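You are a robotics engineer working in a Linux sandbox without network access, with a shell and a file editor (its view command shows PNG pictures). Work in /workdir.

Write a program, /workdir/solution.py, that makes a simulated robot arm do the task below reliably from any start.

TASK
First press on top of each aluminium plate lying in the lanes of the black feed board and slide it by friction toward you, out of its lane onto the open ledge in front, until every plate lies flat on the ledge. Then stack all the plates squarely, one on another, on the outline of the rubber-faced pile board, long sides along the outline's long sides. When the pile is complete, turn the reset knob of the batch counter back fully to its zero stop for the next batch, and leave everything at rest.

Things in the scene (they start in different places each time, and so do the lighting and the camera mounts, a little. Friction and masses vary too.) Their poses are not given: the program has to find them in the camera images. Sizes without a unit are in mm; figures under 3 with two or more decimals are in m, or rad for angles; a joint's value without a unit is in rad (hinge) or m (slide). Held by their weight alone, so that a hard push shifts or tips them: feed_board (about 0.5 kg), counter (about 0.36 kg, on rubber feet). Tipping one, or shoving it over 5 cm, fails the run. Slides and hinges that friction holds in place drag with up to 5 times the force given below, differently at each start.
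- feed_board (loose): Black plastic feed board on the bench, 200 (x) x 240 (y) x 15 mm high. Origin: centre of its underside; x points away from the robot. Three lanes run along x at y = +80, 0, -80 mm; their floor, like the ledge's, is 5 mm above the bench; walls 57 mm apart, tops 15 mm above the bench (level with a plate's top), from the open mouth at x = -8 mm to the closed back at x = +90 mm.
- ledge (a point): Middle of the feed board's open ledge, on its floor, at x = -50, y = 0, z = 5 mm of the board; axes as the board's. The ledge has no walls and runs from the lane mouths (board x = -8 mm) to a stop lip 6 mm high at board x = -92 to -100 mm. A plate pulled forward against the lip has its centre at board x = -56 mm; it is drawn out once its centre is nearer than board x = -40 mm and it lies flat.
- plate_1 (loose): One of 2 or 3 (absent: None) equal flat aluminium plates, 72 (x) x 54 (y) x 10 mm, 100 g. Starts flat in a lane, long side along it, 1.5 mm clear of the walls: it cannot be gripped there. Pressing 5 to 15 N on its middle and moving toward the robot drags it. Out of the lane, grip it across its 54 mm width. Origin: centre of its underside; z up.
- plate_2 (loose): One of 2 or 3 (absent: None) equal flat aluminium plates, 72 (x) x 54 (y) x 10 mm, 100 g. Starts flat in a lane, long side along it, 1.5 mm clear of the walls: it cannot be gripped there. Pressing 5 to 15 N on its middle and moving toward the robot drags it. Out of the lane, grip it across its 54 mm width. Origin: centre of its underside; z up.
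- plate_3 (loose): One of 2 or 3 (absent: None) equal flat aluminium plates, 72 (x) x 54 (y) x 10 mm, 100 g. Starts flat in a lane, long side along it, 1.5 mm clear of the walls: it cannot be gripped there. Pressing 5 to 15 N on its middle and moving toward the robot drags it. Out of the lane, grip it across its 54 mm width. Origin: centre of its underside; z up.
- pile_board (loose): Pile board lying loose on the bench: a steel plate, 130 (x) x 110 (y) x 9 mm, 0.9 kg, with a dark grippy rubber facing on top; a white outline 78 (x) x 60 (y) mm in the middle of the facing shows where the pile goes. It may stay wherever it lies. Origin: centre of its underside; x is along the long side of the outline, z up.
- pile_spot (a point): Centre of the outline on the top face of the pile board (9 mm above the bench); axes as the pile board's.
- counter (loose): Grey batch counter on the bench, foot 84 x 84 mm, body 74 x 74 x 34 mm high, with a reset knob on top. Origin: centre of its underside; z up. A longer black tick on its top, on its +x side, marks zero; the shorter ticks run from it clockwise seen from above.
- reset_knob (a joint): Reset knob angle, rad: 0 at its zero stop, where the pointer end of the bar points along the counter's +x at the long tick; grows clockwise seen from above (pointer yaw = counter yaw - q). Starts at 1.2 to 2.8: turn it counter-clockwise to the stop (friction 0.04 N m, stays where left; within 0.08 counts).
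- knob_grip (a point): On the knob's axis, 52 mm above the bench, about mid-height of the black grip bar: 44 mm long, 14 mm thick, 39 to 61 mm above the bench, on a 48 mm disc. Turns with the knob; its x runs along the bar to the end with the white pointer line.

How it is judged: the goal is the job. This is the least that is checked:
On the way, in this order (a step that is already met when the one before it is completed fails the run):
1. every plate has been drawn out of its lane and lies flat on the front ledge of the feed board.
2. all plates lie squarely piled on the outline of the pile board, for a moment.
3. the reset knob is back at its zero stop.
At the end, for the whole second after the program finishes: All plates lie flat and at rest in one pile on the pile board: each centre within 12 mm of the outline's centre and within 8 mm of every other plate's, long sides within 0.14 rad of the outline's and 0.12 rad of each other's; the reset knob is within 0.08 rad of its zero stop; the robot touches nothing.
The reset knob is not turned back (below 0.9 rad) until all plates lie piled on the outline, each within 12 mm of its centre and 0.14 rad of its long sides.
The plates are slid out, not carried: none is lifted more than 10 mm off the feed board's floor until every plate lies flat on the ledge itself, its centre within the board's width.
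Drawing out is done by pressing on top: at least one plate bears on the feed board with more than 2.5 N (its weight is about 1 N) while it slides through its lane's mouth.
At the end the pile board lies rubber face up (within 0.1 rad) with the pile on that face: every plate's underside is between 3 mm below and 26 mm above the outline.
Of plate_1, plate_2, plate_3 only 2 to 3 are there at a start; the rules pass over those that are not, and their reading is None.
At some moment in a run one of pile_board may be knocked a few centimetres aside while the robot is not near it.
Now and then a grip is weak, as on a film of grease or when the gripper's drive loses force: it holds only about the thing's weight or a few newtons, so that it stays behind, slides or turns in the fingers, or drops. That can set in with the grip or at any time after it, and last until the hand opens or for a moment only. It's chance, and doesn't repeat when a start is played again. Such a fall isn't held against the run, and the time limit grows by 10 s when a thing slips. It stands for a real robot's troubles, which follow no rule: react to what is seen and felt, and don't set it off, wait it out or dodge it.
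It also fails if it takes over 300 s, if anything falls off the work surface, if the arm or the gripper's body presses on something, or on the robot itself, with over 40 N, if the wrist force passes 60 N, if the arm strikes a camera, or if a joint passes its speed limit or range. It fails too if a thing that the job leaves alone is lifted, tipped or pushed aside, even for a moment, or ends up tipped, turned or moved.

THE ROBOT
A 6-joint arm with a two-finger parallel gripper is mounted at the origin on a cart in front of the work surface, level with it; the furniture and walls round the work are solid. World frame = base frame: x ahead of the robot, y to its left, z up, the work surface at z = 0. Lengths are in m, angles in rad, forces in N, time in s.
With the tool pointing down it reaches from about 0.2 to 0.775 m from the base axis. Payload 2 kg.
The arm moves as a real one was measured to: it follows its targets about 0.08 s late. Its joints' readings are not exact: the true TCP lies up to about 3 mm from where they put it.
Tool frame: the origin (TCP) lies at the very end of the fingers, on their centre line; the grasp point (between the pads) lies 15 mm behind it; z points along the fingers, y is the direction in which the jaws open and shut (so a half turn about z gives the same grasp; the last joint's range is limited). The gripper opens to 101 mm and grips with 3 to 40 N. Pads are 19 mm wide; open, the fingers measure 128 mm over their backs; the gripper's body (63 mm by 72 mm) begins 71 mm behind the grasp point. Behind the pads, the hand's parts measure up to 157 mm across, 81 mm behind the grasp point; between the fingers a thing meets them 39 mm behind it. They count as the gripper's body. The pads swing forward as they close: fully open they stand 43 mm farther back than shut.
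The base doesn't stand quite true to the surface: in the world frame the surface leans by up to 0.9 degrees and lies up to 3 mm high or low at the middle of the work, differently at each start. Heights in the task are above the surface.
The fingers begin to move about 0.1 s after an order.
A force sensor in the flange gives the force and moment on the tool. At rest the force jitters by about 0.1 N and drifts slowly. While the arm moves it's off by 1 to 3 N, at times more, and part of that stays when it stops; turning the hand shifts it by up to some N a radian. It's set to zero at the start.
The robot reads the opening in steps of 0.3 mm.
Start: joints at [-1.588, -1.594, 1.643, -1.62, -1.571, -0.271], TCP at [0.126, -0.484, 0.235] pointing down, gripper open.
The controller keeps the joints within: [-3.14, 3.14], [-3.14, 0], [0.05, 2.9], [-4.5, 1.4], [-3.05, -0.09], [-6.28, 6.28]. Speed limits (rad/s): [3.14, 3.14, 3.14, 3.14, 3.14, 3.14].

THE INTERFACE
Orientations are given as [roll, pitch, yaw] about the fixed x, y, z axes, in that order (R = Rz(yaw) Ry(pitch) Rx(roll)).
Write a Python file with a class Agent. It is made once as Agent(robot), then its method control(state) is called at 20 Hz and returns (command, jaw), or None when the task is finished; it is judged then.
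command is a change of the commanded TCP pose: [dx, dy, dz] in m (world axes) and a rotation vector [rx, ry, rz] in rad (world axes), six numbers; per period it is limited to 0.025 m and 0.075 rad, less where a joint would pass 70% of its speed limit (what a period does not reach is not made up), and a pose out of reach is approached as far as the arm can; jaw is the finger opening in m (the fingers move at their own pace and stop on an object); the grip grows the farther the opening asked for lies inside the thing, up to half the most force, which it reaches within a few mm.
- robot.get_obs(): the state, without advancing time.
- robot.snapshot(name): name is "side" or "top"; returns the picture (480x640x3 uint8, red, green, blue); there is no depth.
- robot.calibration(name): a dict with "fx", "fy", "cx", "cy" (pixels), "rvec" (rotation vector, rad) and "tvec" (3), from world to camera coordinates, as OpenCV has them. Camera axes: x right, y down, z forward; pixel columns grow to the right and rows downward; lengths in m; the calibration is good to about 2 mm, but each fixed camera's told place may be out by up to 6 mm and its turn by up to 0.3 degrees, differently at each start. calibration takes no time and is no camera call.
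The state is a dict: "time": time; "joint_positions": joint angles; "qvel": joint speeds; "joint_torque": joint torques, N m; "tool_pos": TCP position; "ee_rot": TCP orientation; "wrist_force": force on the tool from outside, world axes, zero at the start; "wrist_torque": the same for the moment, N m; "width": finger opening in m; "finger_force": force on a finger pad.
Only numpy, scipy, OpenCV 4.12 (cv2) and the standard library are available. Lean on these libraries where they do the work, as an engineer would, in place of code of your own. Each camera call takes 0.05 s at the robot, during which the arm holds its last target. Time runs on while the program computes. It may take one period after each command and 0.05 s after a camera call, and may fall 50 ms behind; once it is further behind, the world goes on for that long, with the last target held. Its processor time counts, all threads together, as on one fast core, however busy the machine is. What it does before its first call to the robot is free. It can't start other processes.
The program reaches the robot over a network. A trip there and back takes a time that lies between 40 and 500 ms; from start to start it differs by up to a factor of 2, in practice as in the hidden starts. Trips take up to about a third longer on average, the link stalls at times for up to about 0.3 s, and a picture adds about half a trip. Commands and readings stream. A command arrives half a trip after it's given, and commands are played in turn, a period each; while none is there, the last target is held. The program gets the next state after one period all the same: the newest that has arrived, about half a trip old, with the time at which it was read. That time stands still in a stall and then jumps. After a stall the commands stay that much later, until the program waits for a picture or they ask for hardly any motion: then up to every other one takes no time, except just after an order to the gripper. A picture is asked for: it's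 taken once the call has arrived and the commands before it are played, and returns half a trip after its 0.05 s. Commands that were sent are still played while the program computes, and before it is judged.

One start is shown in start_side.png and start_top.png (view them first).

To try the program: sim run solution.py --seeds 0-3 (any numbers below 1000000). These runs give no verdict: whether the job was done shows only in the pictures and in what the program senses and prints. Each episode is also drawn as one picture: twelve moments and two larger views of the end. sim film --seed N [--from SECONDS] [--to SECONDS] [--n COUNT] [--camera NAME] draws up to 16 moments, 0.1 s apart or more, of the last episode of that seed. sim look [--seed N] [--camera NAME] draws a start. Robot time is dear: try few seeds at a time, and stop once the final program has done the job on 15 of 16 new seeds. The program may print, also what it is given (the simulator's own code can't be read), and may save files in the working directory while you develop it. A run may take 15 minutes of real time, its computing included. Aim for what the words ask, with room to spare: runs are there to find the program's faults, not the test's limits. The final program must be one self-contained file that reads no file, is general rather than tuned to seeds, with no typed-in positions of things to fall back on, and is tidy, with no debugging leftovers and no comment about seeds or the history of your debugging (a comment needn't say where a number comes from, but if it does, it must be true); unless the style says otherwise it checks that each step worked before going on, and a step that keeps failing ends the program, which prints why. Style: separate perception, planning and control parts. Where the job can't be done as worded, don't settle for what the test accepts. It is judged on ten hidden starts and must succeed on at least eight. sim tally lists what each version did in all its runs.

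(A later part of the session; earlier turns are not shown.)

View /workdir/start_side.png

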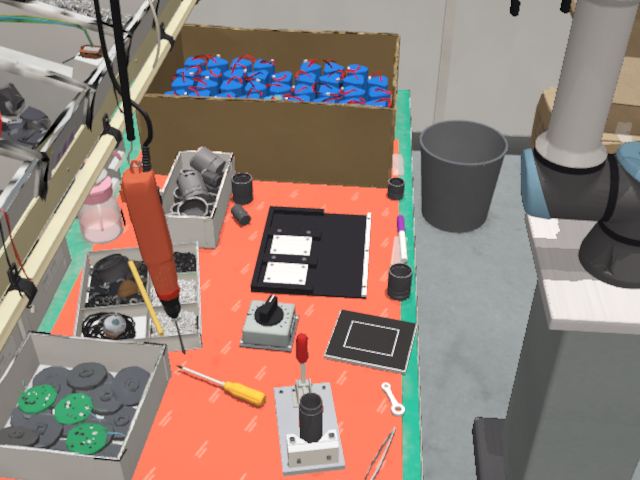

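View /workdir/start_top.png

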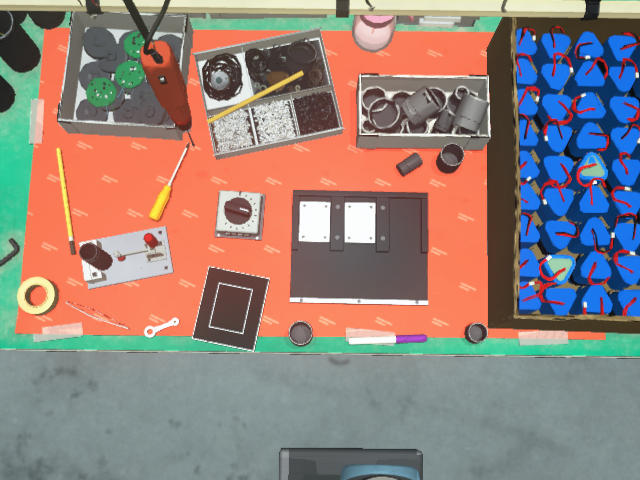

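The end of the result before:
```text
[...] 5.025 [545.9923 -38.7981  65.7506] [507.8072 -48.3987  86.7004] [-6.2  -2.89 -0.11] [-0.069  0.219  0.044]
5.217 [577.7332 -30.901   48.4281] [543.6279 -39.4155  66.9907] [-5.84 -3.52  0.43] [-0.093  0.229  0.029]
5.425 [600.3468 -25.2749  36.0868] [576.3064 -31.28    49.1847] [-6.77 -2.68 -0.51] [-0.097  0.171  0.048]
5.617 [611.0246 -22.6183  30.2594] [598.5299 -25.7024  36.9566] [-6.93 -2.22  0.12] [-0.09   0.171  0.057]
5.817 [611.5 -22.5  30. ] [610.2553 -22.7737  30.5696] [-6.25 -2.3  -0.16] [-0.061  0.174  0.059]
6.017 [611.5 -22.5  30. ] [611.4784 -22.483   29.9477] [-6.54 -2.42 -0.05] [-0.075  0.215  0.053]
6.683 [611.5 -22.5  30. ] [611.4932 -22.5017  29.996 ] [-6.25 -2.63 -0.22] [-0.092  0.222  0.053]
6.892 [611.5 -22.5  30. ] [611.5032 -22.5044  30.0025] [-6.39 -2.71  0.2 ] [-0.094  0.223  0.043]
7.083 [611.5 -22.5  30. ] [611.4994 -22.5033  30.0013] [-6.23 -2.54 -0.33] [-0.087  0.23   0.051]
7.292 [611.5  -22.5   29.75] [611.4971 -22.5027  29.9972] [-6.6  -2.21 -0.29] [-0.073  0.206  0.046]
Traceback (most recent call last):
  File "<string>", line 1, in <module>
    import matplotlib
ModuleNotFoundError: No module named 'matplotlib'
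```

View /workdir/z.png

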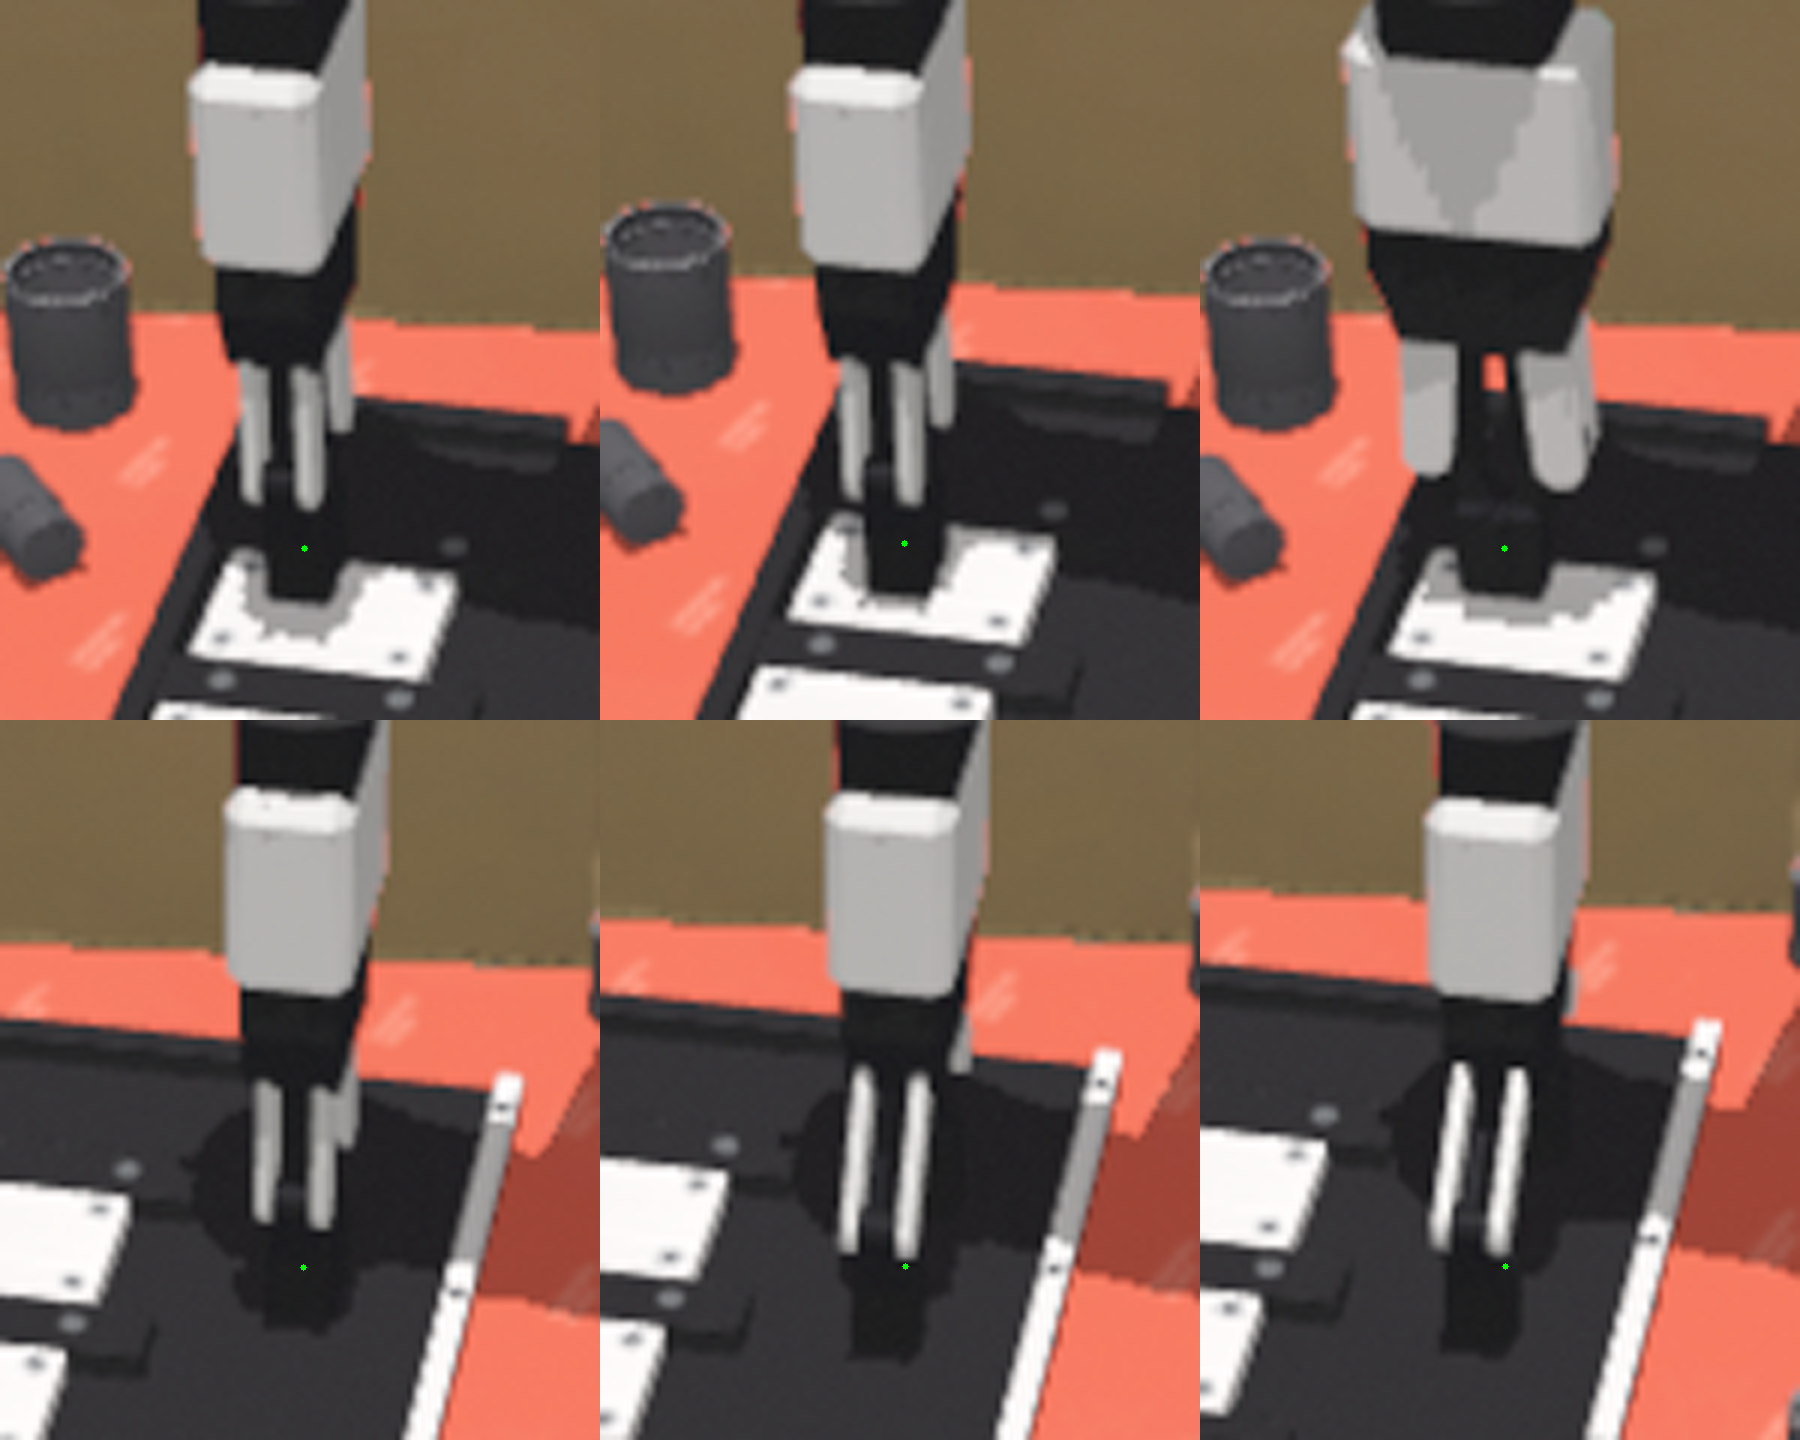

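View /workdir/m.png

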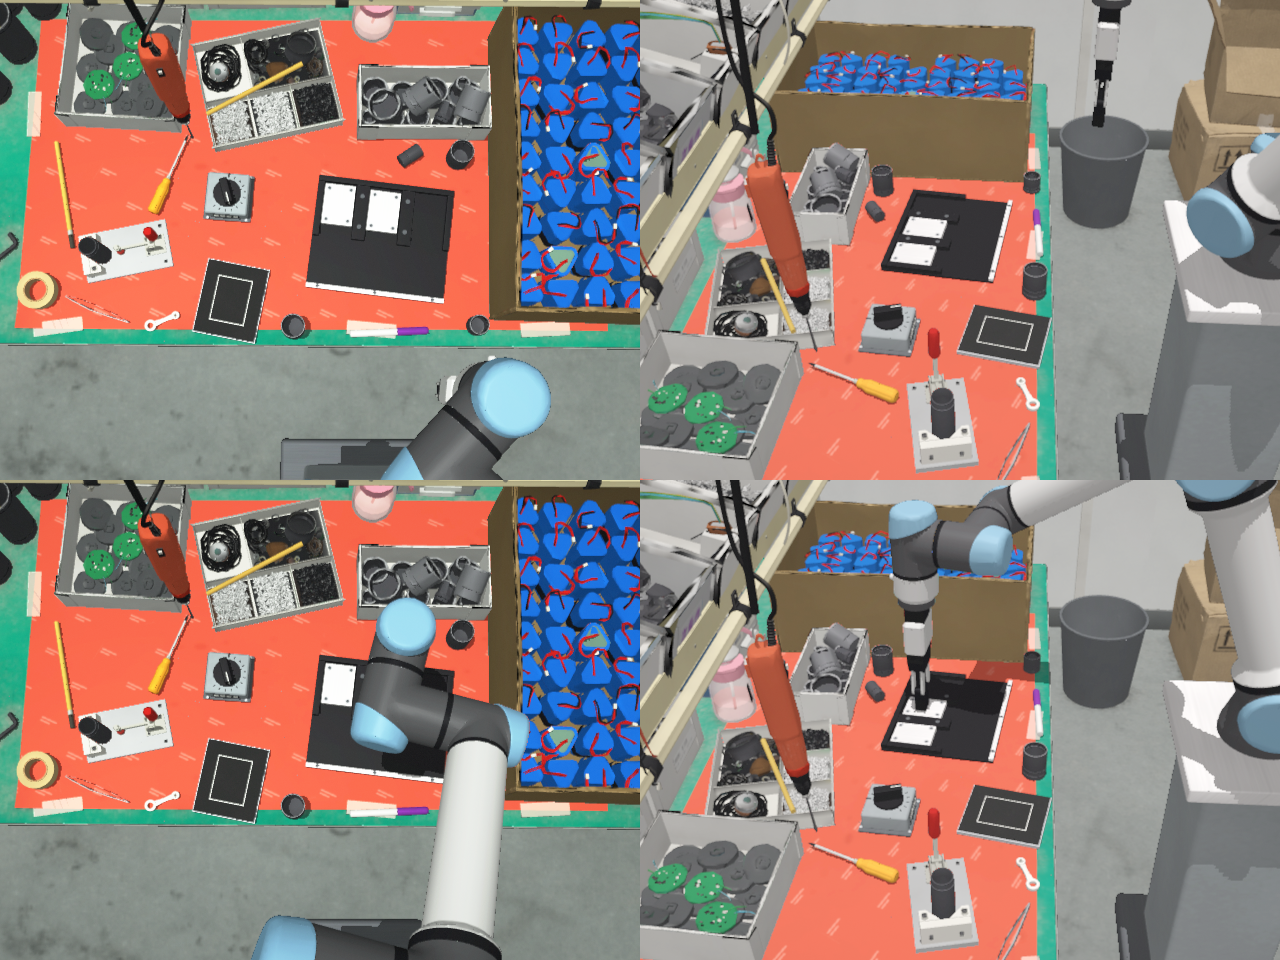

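```bash
cd /workdir; cat > p1.py <<'E'
"""Draw plates out of a feed board, pile them on the pile board and reset the batch counter.

Perception  finds things in pictures (poses in the cameras' idea of the world).
Planning    turns poses into places, headings and routes for the hand.
Control     moves the arm by position and by touch; the Job runs and checks the steps.
Lengths are in m, angles in rad, forces in N.
"""
from collections import namedtuple
from itertools import combinations

import cv2
import numpy as np
from scipy import ndimage, optimize

cv2.setNumThreads(1)
MM = 1e-3

# Sizes of the things; heights are above the bench.
PLATE_LENGTH, PLATE_WIDTH, PLATE_THICKNESS = 72 * MM, 54 * MM, 10 * MM
PLATE_HOLES = np.array([(1, 1), (-1, -1), (1, -1), (-1, 1)]) * (28 * MM, 19 * MM)
FEED_FLOOR = 5 * MM
FEED_PLATE_TOP = FEED_FLOOR + PLATE_THICKNESS
LANES_Y = (80 * MM, 0.0, -80 * MM)
LEDGE_X = -50 * MM
PILE_FACE = 9 * MM
COUNTER_TOP, DISC_TOP, BAR_TOP, BAR_THICKNESS = 34 * MM, 39 * MM, 61 * MM, 14 * MM
REACH = (0.2, 0.775)


class JobError(Exception):
    """A step that cannot be brought off."""


def wrap(angle, period=2 * np.pi):
    return (angle + period / 2) % period - period / 2


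def rotation(yaw):
    c, s = np.cos(yaw), np.sin(yaw)
    return np.array([[c, -s], [s, c]])


class Pose(namedtuple("Pose", "x y yaw")):
    """A place and heading on the bench."""

    @property
    def xy(self):
        return np.array([self.x, self.y])

    def to_world(self, points):
        return np.asarray(points) @ rotation(self.yaw).T + self.xy

    def to_local(self, points):
        return (np.asarray(points) - self.xy) @ rotation(self.yaw)


# ======================================================================== perception

def grid(centre, half, step):
    """Points of a square-celled grid round a centre; the first index runs along x."""
    axes = [c + step * np.arange(-round(h / step), round(h / step) + 1) for c, h in zip(centre, half)]
    return np.stack(np.meshgrid(*axes, indexing="ij"), -1)


def in_box(points, half_x, half_y, centre_x=0.0):
    return (abs(points[..., 0] - centre_x) <= half_x) & (abs(points[..., 1]) <= half_y)


class View:
    """One picture with its calibration."""

    def __init__(self, image, calibration):
        self.layers = {"bright": image.max(2).astype(np.float32),   # low on black things only
                       "pale": image.min(2).astype(np.float32)}     # high on white and grey only
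        self.turn = cv2.Rodrigues(np.asarray(calibration["rvec"], float))[0]
        self.shift = np.asarray(calibration["tvec"], float).ravel()
        self.focal = np.array([calibration["fx"], calibration["fy"]])
        self.centre = np.array([calibration["cx"], calibration["cy"]])
        self.eye = -self.turn.T @ self.shift

    def pixels(self, xy, z):
        q = xy @ self.turn[:, :2].T + np.multiply.outer(z, self.turn[:, 2]) + self.shift
        return q[..., :2] / q[..., 2:] * self.focal + self.centre

    def sample(self, layer, xy, z):
        """The picture's values at world points."""
        uv = self.pixels(np.asarray(xy), z)
        return ndimage.map_coordinates(self.layers[layer], [uv[..., 1], uv[..., 0]], order=1, mode="nearest")

    def along_sight(self, xy, z_from, z_to):
        """Where the line of sight through a point at one height meets another height."""
        return self.eye[:2] + (xy - self.eye[:2]) * (self.eye[2] - z_to) / (self.eye[2] - z_from)


class Pattern:
    """How a flat thing looks from above, for finding it by correlation.

    `paint` maps points in the thing's frame to shades from 0 to 1, or NaN where anything may be.
    """

    def __init__(self, layer, height, half, paint, search_step, fit_step):
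        self.layer, self.height, self.paint, self.step = layer, height, paint, search_step
        self.radius = np.hypot(*half)
        points = grid((0, 0), half, fit_step).reshape(-1, 2)
        shades = np.mean([paint(points + d) for d in grid((0, 0), (MM, MM), MM / 3).reshape(-1, 2)], 0)
        known = np.isfinite(shades)
        self.points, self.shades = points[known], shades[known]

    def score(self, view, pose, height):
        seen = view.sample(self.layer, Pose(*pose).to_world(self.points), height)
        return np.corrcoef(seen, self.shades)[0, 1] if seen.std() > 0 else 0.0

    def refine(self, view, pose, height=None):
        """The best fitting pose near a guess, and its correlation."""
        height = self.height if height is None else height
        unit = np.array([MM, MM, MM / self.radius])
        fit = optimize.minimize(lambda d: -self.score(view, pose + d * unit, height), np.zeros(3),
                                method="Nelder-Mead",
                                options={"initial_simplex": np.vstack([np.zeros(3), 2 * np.eye(3)]),
                                         "xatol": 0.05, "fatol": 1e-4})
        return Pose(*(pose + fit.x * unit)), -fit.fun

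    def search(self, view, yaws, centre, half, count=1):
        """The `count` best separate matches within a window, refined, as (pose, correlation)."""
        local = grid((0, 0), (self.radius,) * 2, self.step)
        margin = len(local) // 2
        cells = grid(centre, np.add(half, margin * self.step), self.step)
        image = cv2.GaussianBlur(view.sample(self.layer, cells, self.height), (0, 0), 0.7)
        scores = []
        for yaw in yaws:
            shades = self.paint(local @ rotation(yaw)).astype(np.float32)
            scores.append(cv2.matchTemplate(image, np.nan_to_num(shades), cv2.TM_CCOEFF_NORMED,
                                            mask=np.isfinite(shades).astype(np.float32)))
        scores = np.nan_to_num(np.array(scores), nan=0, posinf=0, neginf=0)
        cells = cells[margin:-margin, margin:-margin]
        scores[:, np.linalg.norm(cells, axis=-1) > REACH[1]] = 0
        found = []
        for _ in range(count):
            k, i, j = np.unravel_index(scores.argmax(), scores.shape)
            found.append(self.refine(view, Pose(*cells[i, j], yaws[k])))
            scores[:, np.linalg.norm(cells - cells[i, j], axis=-1) < self.radius] = 0
        return sorted(found, key=lambda match: -match[1])


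def paint_rim(half_x, half_y, band, inside, centre_x=0.0):
    """A rectangle's edge: one shade in a band inside it, the opposite in a band outside."""
    def paint(p):
        near = (in_box(p, half_x + band, half_y + band, centre_x)
                & ~in_box(p, half_x - band, half_y - band, centre_x))
        return np.where(near, np.where(in_box(p, half_x, half_y, centre_x), inside, 1 - inside), np.nan)
    return paint


def paint_plate(p):
    return np.where(in_box(p, PLATE_LENGTH / 2, PLATE_WIDTH / 2), 1.0,
                    np.where(in_box(p, PLATE_LENGTH / 2 + 6 * MM, PLATE_WIDTH / 2 + 6 * MM), 0.0, np.nan))


def paint_counter(p):
    r = np.linalg.norm(p, axis=-1)
    return np.select([r < 24 * MM, in_box(p, 37 * MM, 37 * MM), in_box(p, 42 * MM, 42 * MM)],
                     [0.0, 1.0, 0.35], np.nan)


FEED = Pattern("bright", 12 * MM, (108 * MM, 128 * MM), paint_rim(96 * MM, 120 * MM, 7 * MM, 0.0, 4 * MM), 4 * MM, 2 * MM)
PILE = Pattern("bright", PILE_FACE, (72 * MM, 62 * MM), paint_rim(63.5 * MM, 53.5 * MM, 7 * MM, 0.0), 3 * MM, 1.5 * MM)
PLATE = Pattern("pale", FEED_PLATE_TOP, (42 * MM, 33 * MM), paint_plate, 3 * MM, 1.5 * MM)
COUNTER = Pattern("pale", COUNTER_TOP, (42 * MM, 42 * MM), paint_counter, 3 * MM, 1.5 * MM)
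BENCH = ((0.55, 0.0), (0.22, 0.45))
E
cat > t1.py <<'E'
from p1 import *
import json,time
def views(s):
    c=json.load(open(f'data/s{s}.json'))
    return {n:View(cv2.imread(f'data/s{s}_{n}.png')[...,::-1],c[n]) for n in c}
if __name__=='__main__':
  acc={}
  def add(k,v,p,z,h,layer='pale'): acc.setdefault(k,[]).append(v.sample(layer,p.to_world(grid((0,0),h,.00025)),z))
  f=lambda r:' '.join(f'[{p.x:.3f} {p.y:.3f} {p.yaw:.2f} | {c:.2f}]' for p,c in r)
  for s in range(20):
    v=views(s)['top'];t=time.time()
    a=FEED.search(v,np.arange(-.7,.71,.07),*BENCH,2);t1=time.time()
    b=PILE.search(v,np.arange(-1.57,1.57,.1),*BENCH,2);t2=time.time()
    c=COUNTER.search(v,np.arange(-.78,.78,.13),*BENCH,2)
    d=PLATE.search(v,np.arange(-1.57,1.57,.15),*BENCH,4)
    print(s,round(t1-t,2),round(t2-t1,2),round(time.time()-t,2),'\n F',f(a),'\n P',f(b),'\n C',f(c),'\n L',f(d))
    add('c',v,c[0][0],COUNTER_TOP,(.05,.05));add('l',v,d[0][0],.015,(.05,.05));add('p',v,b[0][0],.009,(.075,.075));add('f',v,a[0][0],.012,(.11,.13))
  im=np.zeros((1500,1450),np.uint8)
  for k,(i,j) in dict(c=(0,0),l=(0,410),p=(0,820),f=(610,0)).items():
    m=np.mean(acc[k],0)[::-1,::-1];im[i:i+m.shape[0],j:j+m.shape[1]]=m
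  cv2.imwrite('z.png',im)
E
python3 t1.py
```

View /workdir/z.png

```text
0 1.18 4.01 8.41 
 F [0.565 -0.017 -0.12 | 0.98] [0.511 -0.324 -0.03 | 0.51] 
 P [0.455 0.242 -0.19 | 0.91] [0.533 0.043 1.44 | 0.65] 
 C [0.640 0.251 -0.09 | 0.91] [0.447 0.242 -0.19 | 0.34] 
 L [0.624 0.057 -0.12 | 0.98] [0.611 -0.022 -0.13 | 0.98] [0.534 -0.169 1.50 | 0.59] [0.533 0.384 -1.37 | 0.58]
1 1.54 4.34 8.66 
 F [0.551 0.026 0.11 | 0.97] [0.505 -0.316 -0.03 | 0.51] 
 P [0.622 0.271 -0.11 | 0.95] [0.591 0.086 -1.46 | 0.57] 
 C [0.444 0.243 0.15 | 0.91] [0.624 0.268 -0.11 | 0.33] 
 L [0.604 -0.049 0.11 | 0.98] [0.587 0.109 0.11 | 0.98] [0.684 -0.173 -0.05 | 0.57] [0.689 -0.011 0.02 | 0.57]
2 1.03 2.72 6.21 
 F [0.551 -0.014 -0.10 | 0.97] [0.591 -0.325 -0.03 | 0.40] 
 P [0.647 0.257 0.01 | 0.94] [0.517 0.046 1.47 | 0.59] 
 C [0.459 0.234 0.25 | 0.86] [0.649 0.254 0.08 | 0.34] 
 L [0.588 -0.098 -0.10 | 0.98] [0.595 -0.018 -0.11 | 0.98] [0.606 0.061 -0.11 | 0.98] [0.499 -0.166 1.50 | 0.58]
3 1.11 2.93 6.62 
 F [0.539 -0.023 0.02 | 0.97] [0.645 -0.333 -0.03 | 0.42] 
 P [0.620 0.232 0.24 | 0.96] [0.500 -0.079 -1.57 | 0.61] 
 C [0.464 0.232 0.05 | 0.84] [0.621 0.231 0.24 | 0.35] 
 L [0.588 -0.022 0.02 | 0.97] [0.586 -0.102 0.03 | 0.97] [0.526 0.378 -1.37 | 0.58] [0.521 -0.336 -0.02 | 0.46]
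4 1.11 3.02 6.58 
 F [0.567 -0.003 -0.11 | 0.96] [0.502 -0.323 -0.03 | 0.51] 
 P [0.627 0.230 0.22 | 0.94] [0.534 0.056 1.47 | 0.64] 
 C [0.442 0.251 -0.01 | 0.92] [0.617 0.226 0.21 | 0.34] 
 L [0.616 -0.008 -0.10 | 0.99] [0.604 -0.087 -0.11 | 0.98] [0.622 0.071 -0.11 | 0.98] [0.689 -0.180 -0.02 | 0.56]
5 0.99 2.77 6.24 
 F [0.565 0.011 -0.06 | 0.96] [0.640 -0.327 -0.03 | 0.42] 
 P [0.463 0.227 -0.12 | 0.92] [0.524 -0.043 -1.65 | 0.50] 
 C [0.640 0.226 0.22 | 0.90] [0.454 0.223 -0.12 | 0.33] 
 L [0.606 -0.072 -0.04 | 0.98] [0.612 0.087 -0.06 | 0.98] [0.607 0.008 -0.06 | 0.98] [0.527 0.382 -1.39 | 0.54]
6 1.07 3.3 7.08 
 F [0.558 -0.015 -0.03 | 0.98] [0.511 -0.328 -0.02 | 0.51] 
 P [0.617 0.243 -0.19 | 0.95] [0.518 -0.070 -1.59 | 0.53] 
 C [0.471 0.241 0.02 | 0.91] [0.619 0.239 -0.19 | 0.34] 
 L [0.607 -0.016 -0.02 | 0.98] [0.598 -0.096 -0.02 | 0.98] [0.348 0.088 -1.57 | 0.56] [0.528 0.382 -1.37 | 0.54]
7 1.13 3.36 6.98 
 F [0.563 0.016 -0.07 | 0.98] [0.647 -0.327 -0.03 | 0.43] 
 P [0.634 0.228 -0.16 | 0.96] [0.527 0.074 -1.62 | 0.58] 
 C [0.464 0.265 0.02 | 0.89] [0.622 0.226 -0.17 | 0.33] 
 L [0.613 0.092 -0.06 | 0.98] [0.602 -0.067 -0.06 | 0.98] [0.612 0.012 -0.07 | 0.97] [0.529 0.384 -1.38 | 0.55]
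8 1.37 3.28 7.28 
 F [0.548 0.017 0.07 | 0.98] [0.506 -0.327 -0.03 | 0.50] 
 P [0.461 0.249 -0.18 | 0.92] [0.514 -0.041 -1.51 | 0.46] 
 C [0.623 0.234 -0.20 | 0.89] [0.465 0.246 -0.18 | 0.34] 
 L [0.596 -0.059 0.07 | 0.99] [0.590 0.020 0.06 | 0.98] [0.527 0.381 -1.38 | 0.55] [0.346 0.101 -1.56 | 0.53]
9 1.12 3.02 6.83 
 F [0.577 -0.013 0.06 | 0.98] [0.652 -0.326 -0.03 | 0.43] 
 P [0.457 0.256 0.14 | 0.86] [0.535 0.040 -1.50 | 0.59] 
 C [0.652 0.267 0.24 | 0.87] [0.461 0.257 0.16 | 0.33] 
 L [0.619 -0.011 0.06 | 0.98] [0.624 -0.090 0.07 | 0.98] [0.620 0.069 0.07 | 0.98] [0.697 -0.009 -1.54 | 0.59]
10 1.5 4.37 9.02 
 F [0.573 -0.017 -0.09 | 0.96] [0.701 -0.328 -0.07 | 0.36] 
 P [0.621 0.266 0.17 | 0.98] [0.529 -0.069 -1.66 | 0.57] 
 C [0.447 0.264 -0.11 | 0.89] [0.622 0.265 0.17 | 0.34] 
 L [0.619 -0.021 -0.09 | 0.98] [0.627 0.058 -0.08 | 0.98] [0.613 -0.100 -0.08 | 0.98] [0.528 0.386 -1.37 | 0.59]
11 1.54 4.49 8.64 
 F [0.532 -0.006 -0.11 | 0.97] [0.580 -0.326 -0.03 | 0.41] 
 P [0.619 0.242 -0.15 | 0.91] [0.488 -0.057 1.45 | 0.65] 
 C [0.460 0.246 0.04 | 0.88] [0.609 0.243 -0.14 | 0.34] 
 L [0.583 -0.011 -0.11 | 0.98] [0.571 -0.090 -0.11 | 0.98] [0.584 0.069 -0.12 | 0.98] [0.648 -0.100 1.44 | 0.58]
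12 1.23 4.49 9.57 
 F [0.545 0.021 -0.08 | 0.98] [0.644 -0.325 -0.04 | 0.42] 
 P [0.643 0.263 0.22 | 0.95] [0.511 0.080 -1.64 | 0.58] 
 C [0.450 0.237 0.25 | 0.90] [0.631 0.260 0.22 | 0.34] 
 L [0.597 0.097 -0.09 | 0.99] [0.596 0.017 -0.08 | 0.98] [0.582 -0.062 -0.08 | 0.98] [0.334 0.235 1.38 | 0.46]
13 1.67 4.59 10.0 
 F [0.574 0.015 -0.06 | 0.98] [0.590 -0.325 -0.03 | 0.40] 
 P [0.633 0.256 0.24 | 0.97] [0.540 0.073 -1.63 | 0.53] 
 C [0.463 0.237 -0.29 | 0.89] [0.623 0.251 0.23 | 0.34] 
 L [0.621 0.092 -0.07 | 0.98] [0.625 0.012 -0.05 | 0.98] [0.612 -0.068 -0.06 | 0.98] [0.532 0.386 -1.37 | 0.58]
14 1.69 4.54 10.11 
 F [0.567 -0.005 0.09 | 0.98] [0.589 -0.320 -0.03 | 0.39] 
 P [0.471 0.243 0.20 | 0.96] [0.523 0.048 -1.48 | 0.61] 
 C [0.627 0.249 -0.27 | 0.88] [0.462 0.240 0.14 | 0.34] 
 L [0.607 0.079 0.09 | 0.98] [0.613 -0.001 0.08 | 0.98] [0.622 -0.081 0.09 | 0.98] [0.523 0.390 -1.36 | 0.60]
15 1.7 4.36 8.57 
 F [0.561 0.015 -0.11 | 0.97] [0.702 -0.327 -0.06 | 0.38] 
 P [0.471 0.242 -0.01 | 0.97] [0.529 0.074 1.46 | 0.59] 
 C [0.643 0.259 -0.09 | 0.87] [0.462 0.237 -0.02 | 0.33] 
 L [0.617 0.088 -0.11 | 0.98] [0.607 0.009 -0.10 | 0.98] [0.346 0.097 -1.57 | 0.58] [0.346 -0.033 -1.57 | 0.53]
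16 1.64 4.46 10.06 
 F [0.556 -0.013 -0.04 | 0.99] [0.506 -0.331 -0.03 | 0.51] 
 P [0.450 0.231 -0.10 | 0.91] [0.519 0.044 -1.59 | 0.60] 
 C [0.628 0.237 -0.08 | 0.91] [0.455 0.230 -0.11 | 0.33] 
 L [0.596 -0.096 -0.03 | 0.99] [0.606 0.065 -0.02 | 0.99] [0.688 -0.187 -0.03 | 0.58] [0.690 -0.024 0.02 | 0.57]
17 1.46 4.48 8.46 
 F [0.563 -0.019 -0.04 | 0.97] [0.637 -0.324 -0.03 | 0.43] 
 P [0.624 0.246 -0.02 | 0.94] [0.526 0.038 -1.60 | 0.53] 
 C [0.435 0.235 0.19 | 0.92] [0.627 0.243 -0.10 | 0.34] 
 L [0.603 -0.100 -0.04 | 0.98] [0.610 0.059 -0.03 | 0.98] [0.612 -0.021 -0.04 | 0.98] [0.522 0.386 -1.38 | 0.56]
18 1.08 3.14 6.65 
 F [0.552 0.012 -0.10 | 0.96] [0.588 -0.320 -0.03 | 0.40] 
 P [0.639 0.230 0.06 | 0.97] [0.509 -0.039 1.46 | 0.63] 
 C [0.464 0.256 -0.22 | 0.89] [0.639 0.230 0.12 | 0.33] 
 L [0.594 -0.072 -0.11 | 0.98] [0.611 0.086 -0.10 | 0.98] [0.528 0.388 -1.37 | 0.58] [0.664 -0.175 -0.03 | 0.54]
19 1.08 3.03 6.61 
 F [0.555 0.024 -0.10 | 0.96] [0.648 -0.320 -0.03 | 0.42] 
 P [0.465 0.268 -0.21 | 0.91] [0.510 -0.027 1.46 | 0.53] 
 C [0.640 0.251 0.01 | 0.89] [0.470 0.263 -0.13 | 0.34] 
 L [0.608 0.099 -0.10 | 0.98] [0.599 0.019 -0.11 | 0.98] [0.592 -0.060 -0.10 | 0.98] [0.609 0.167 -0.09 | 0.54]
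```

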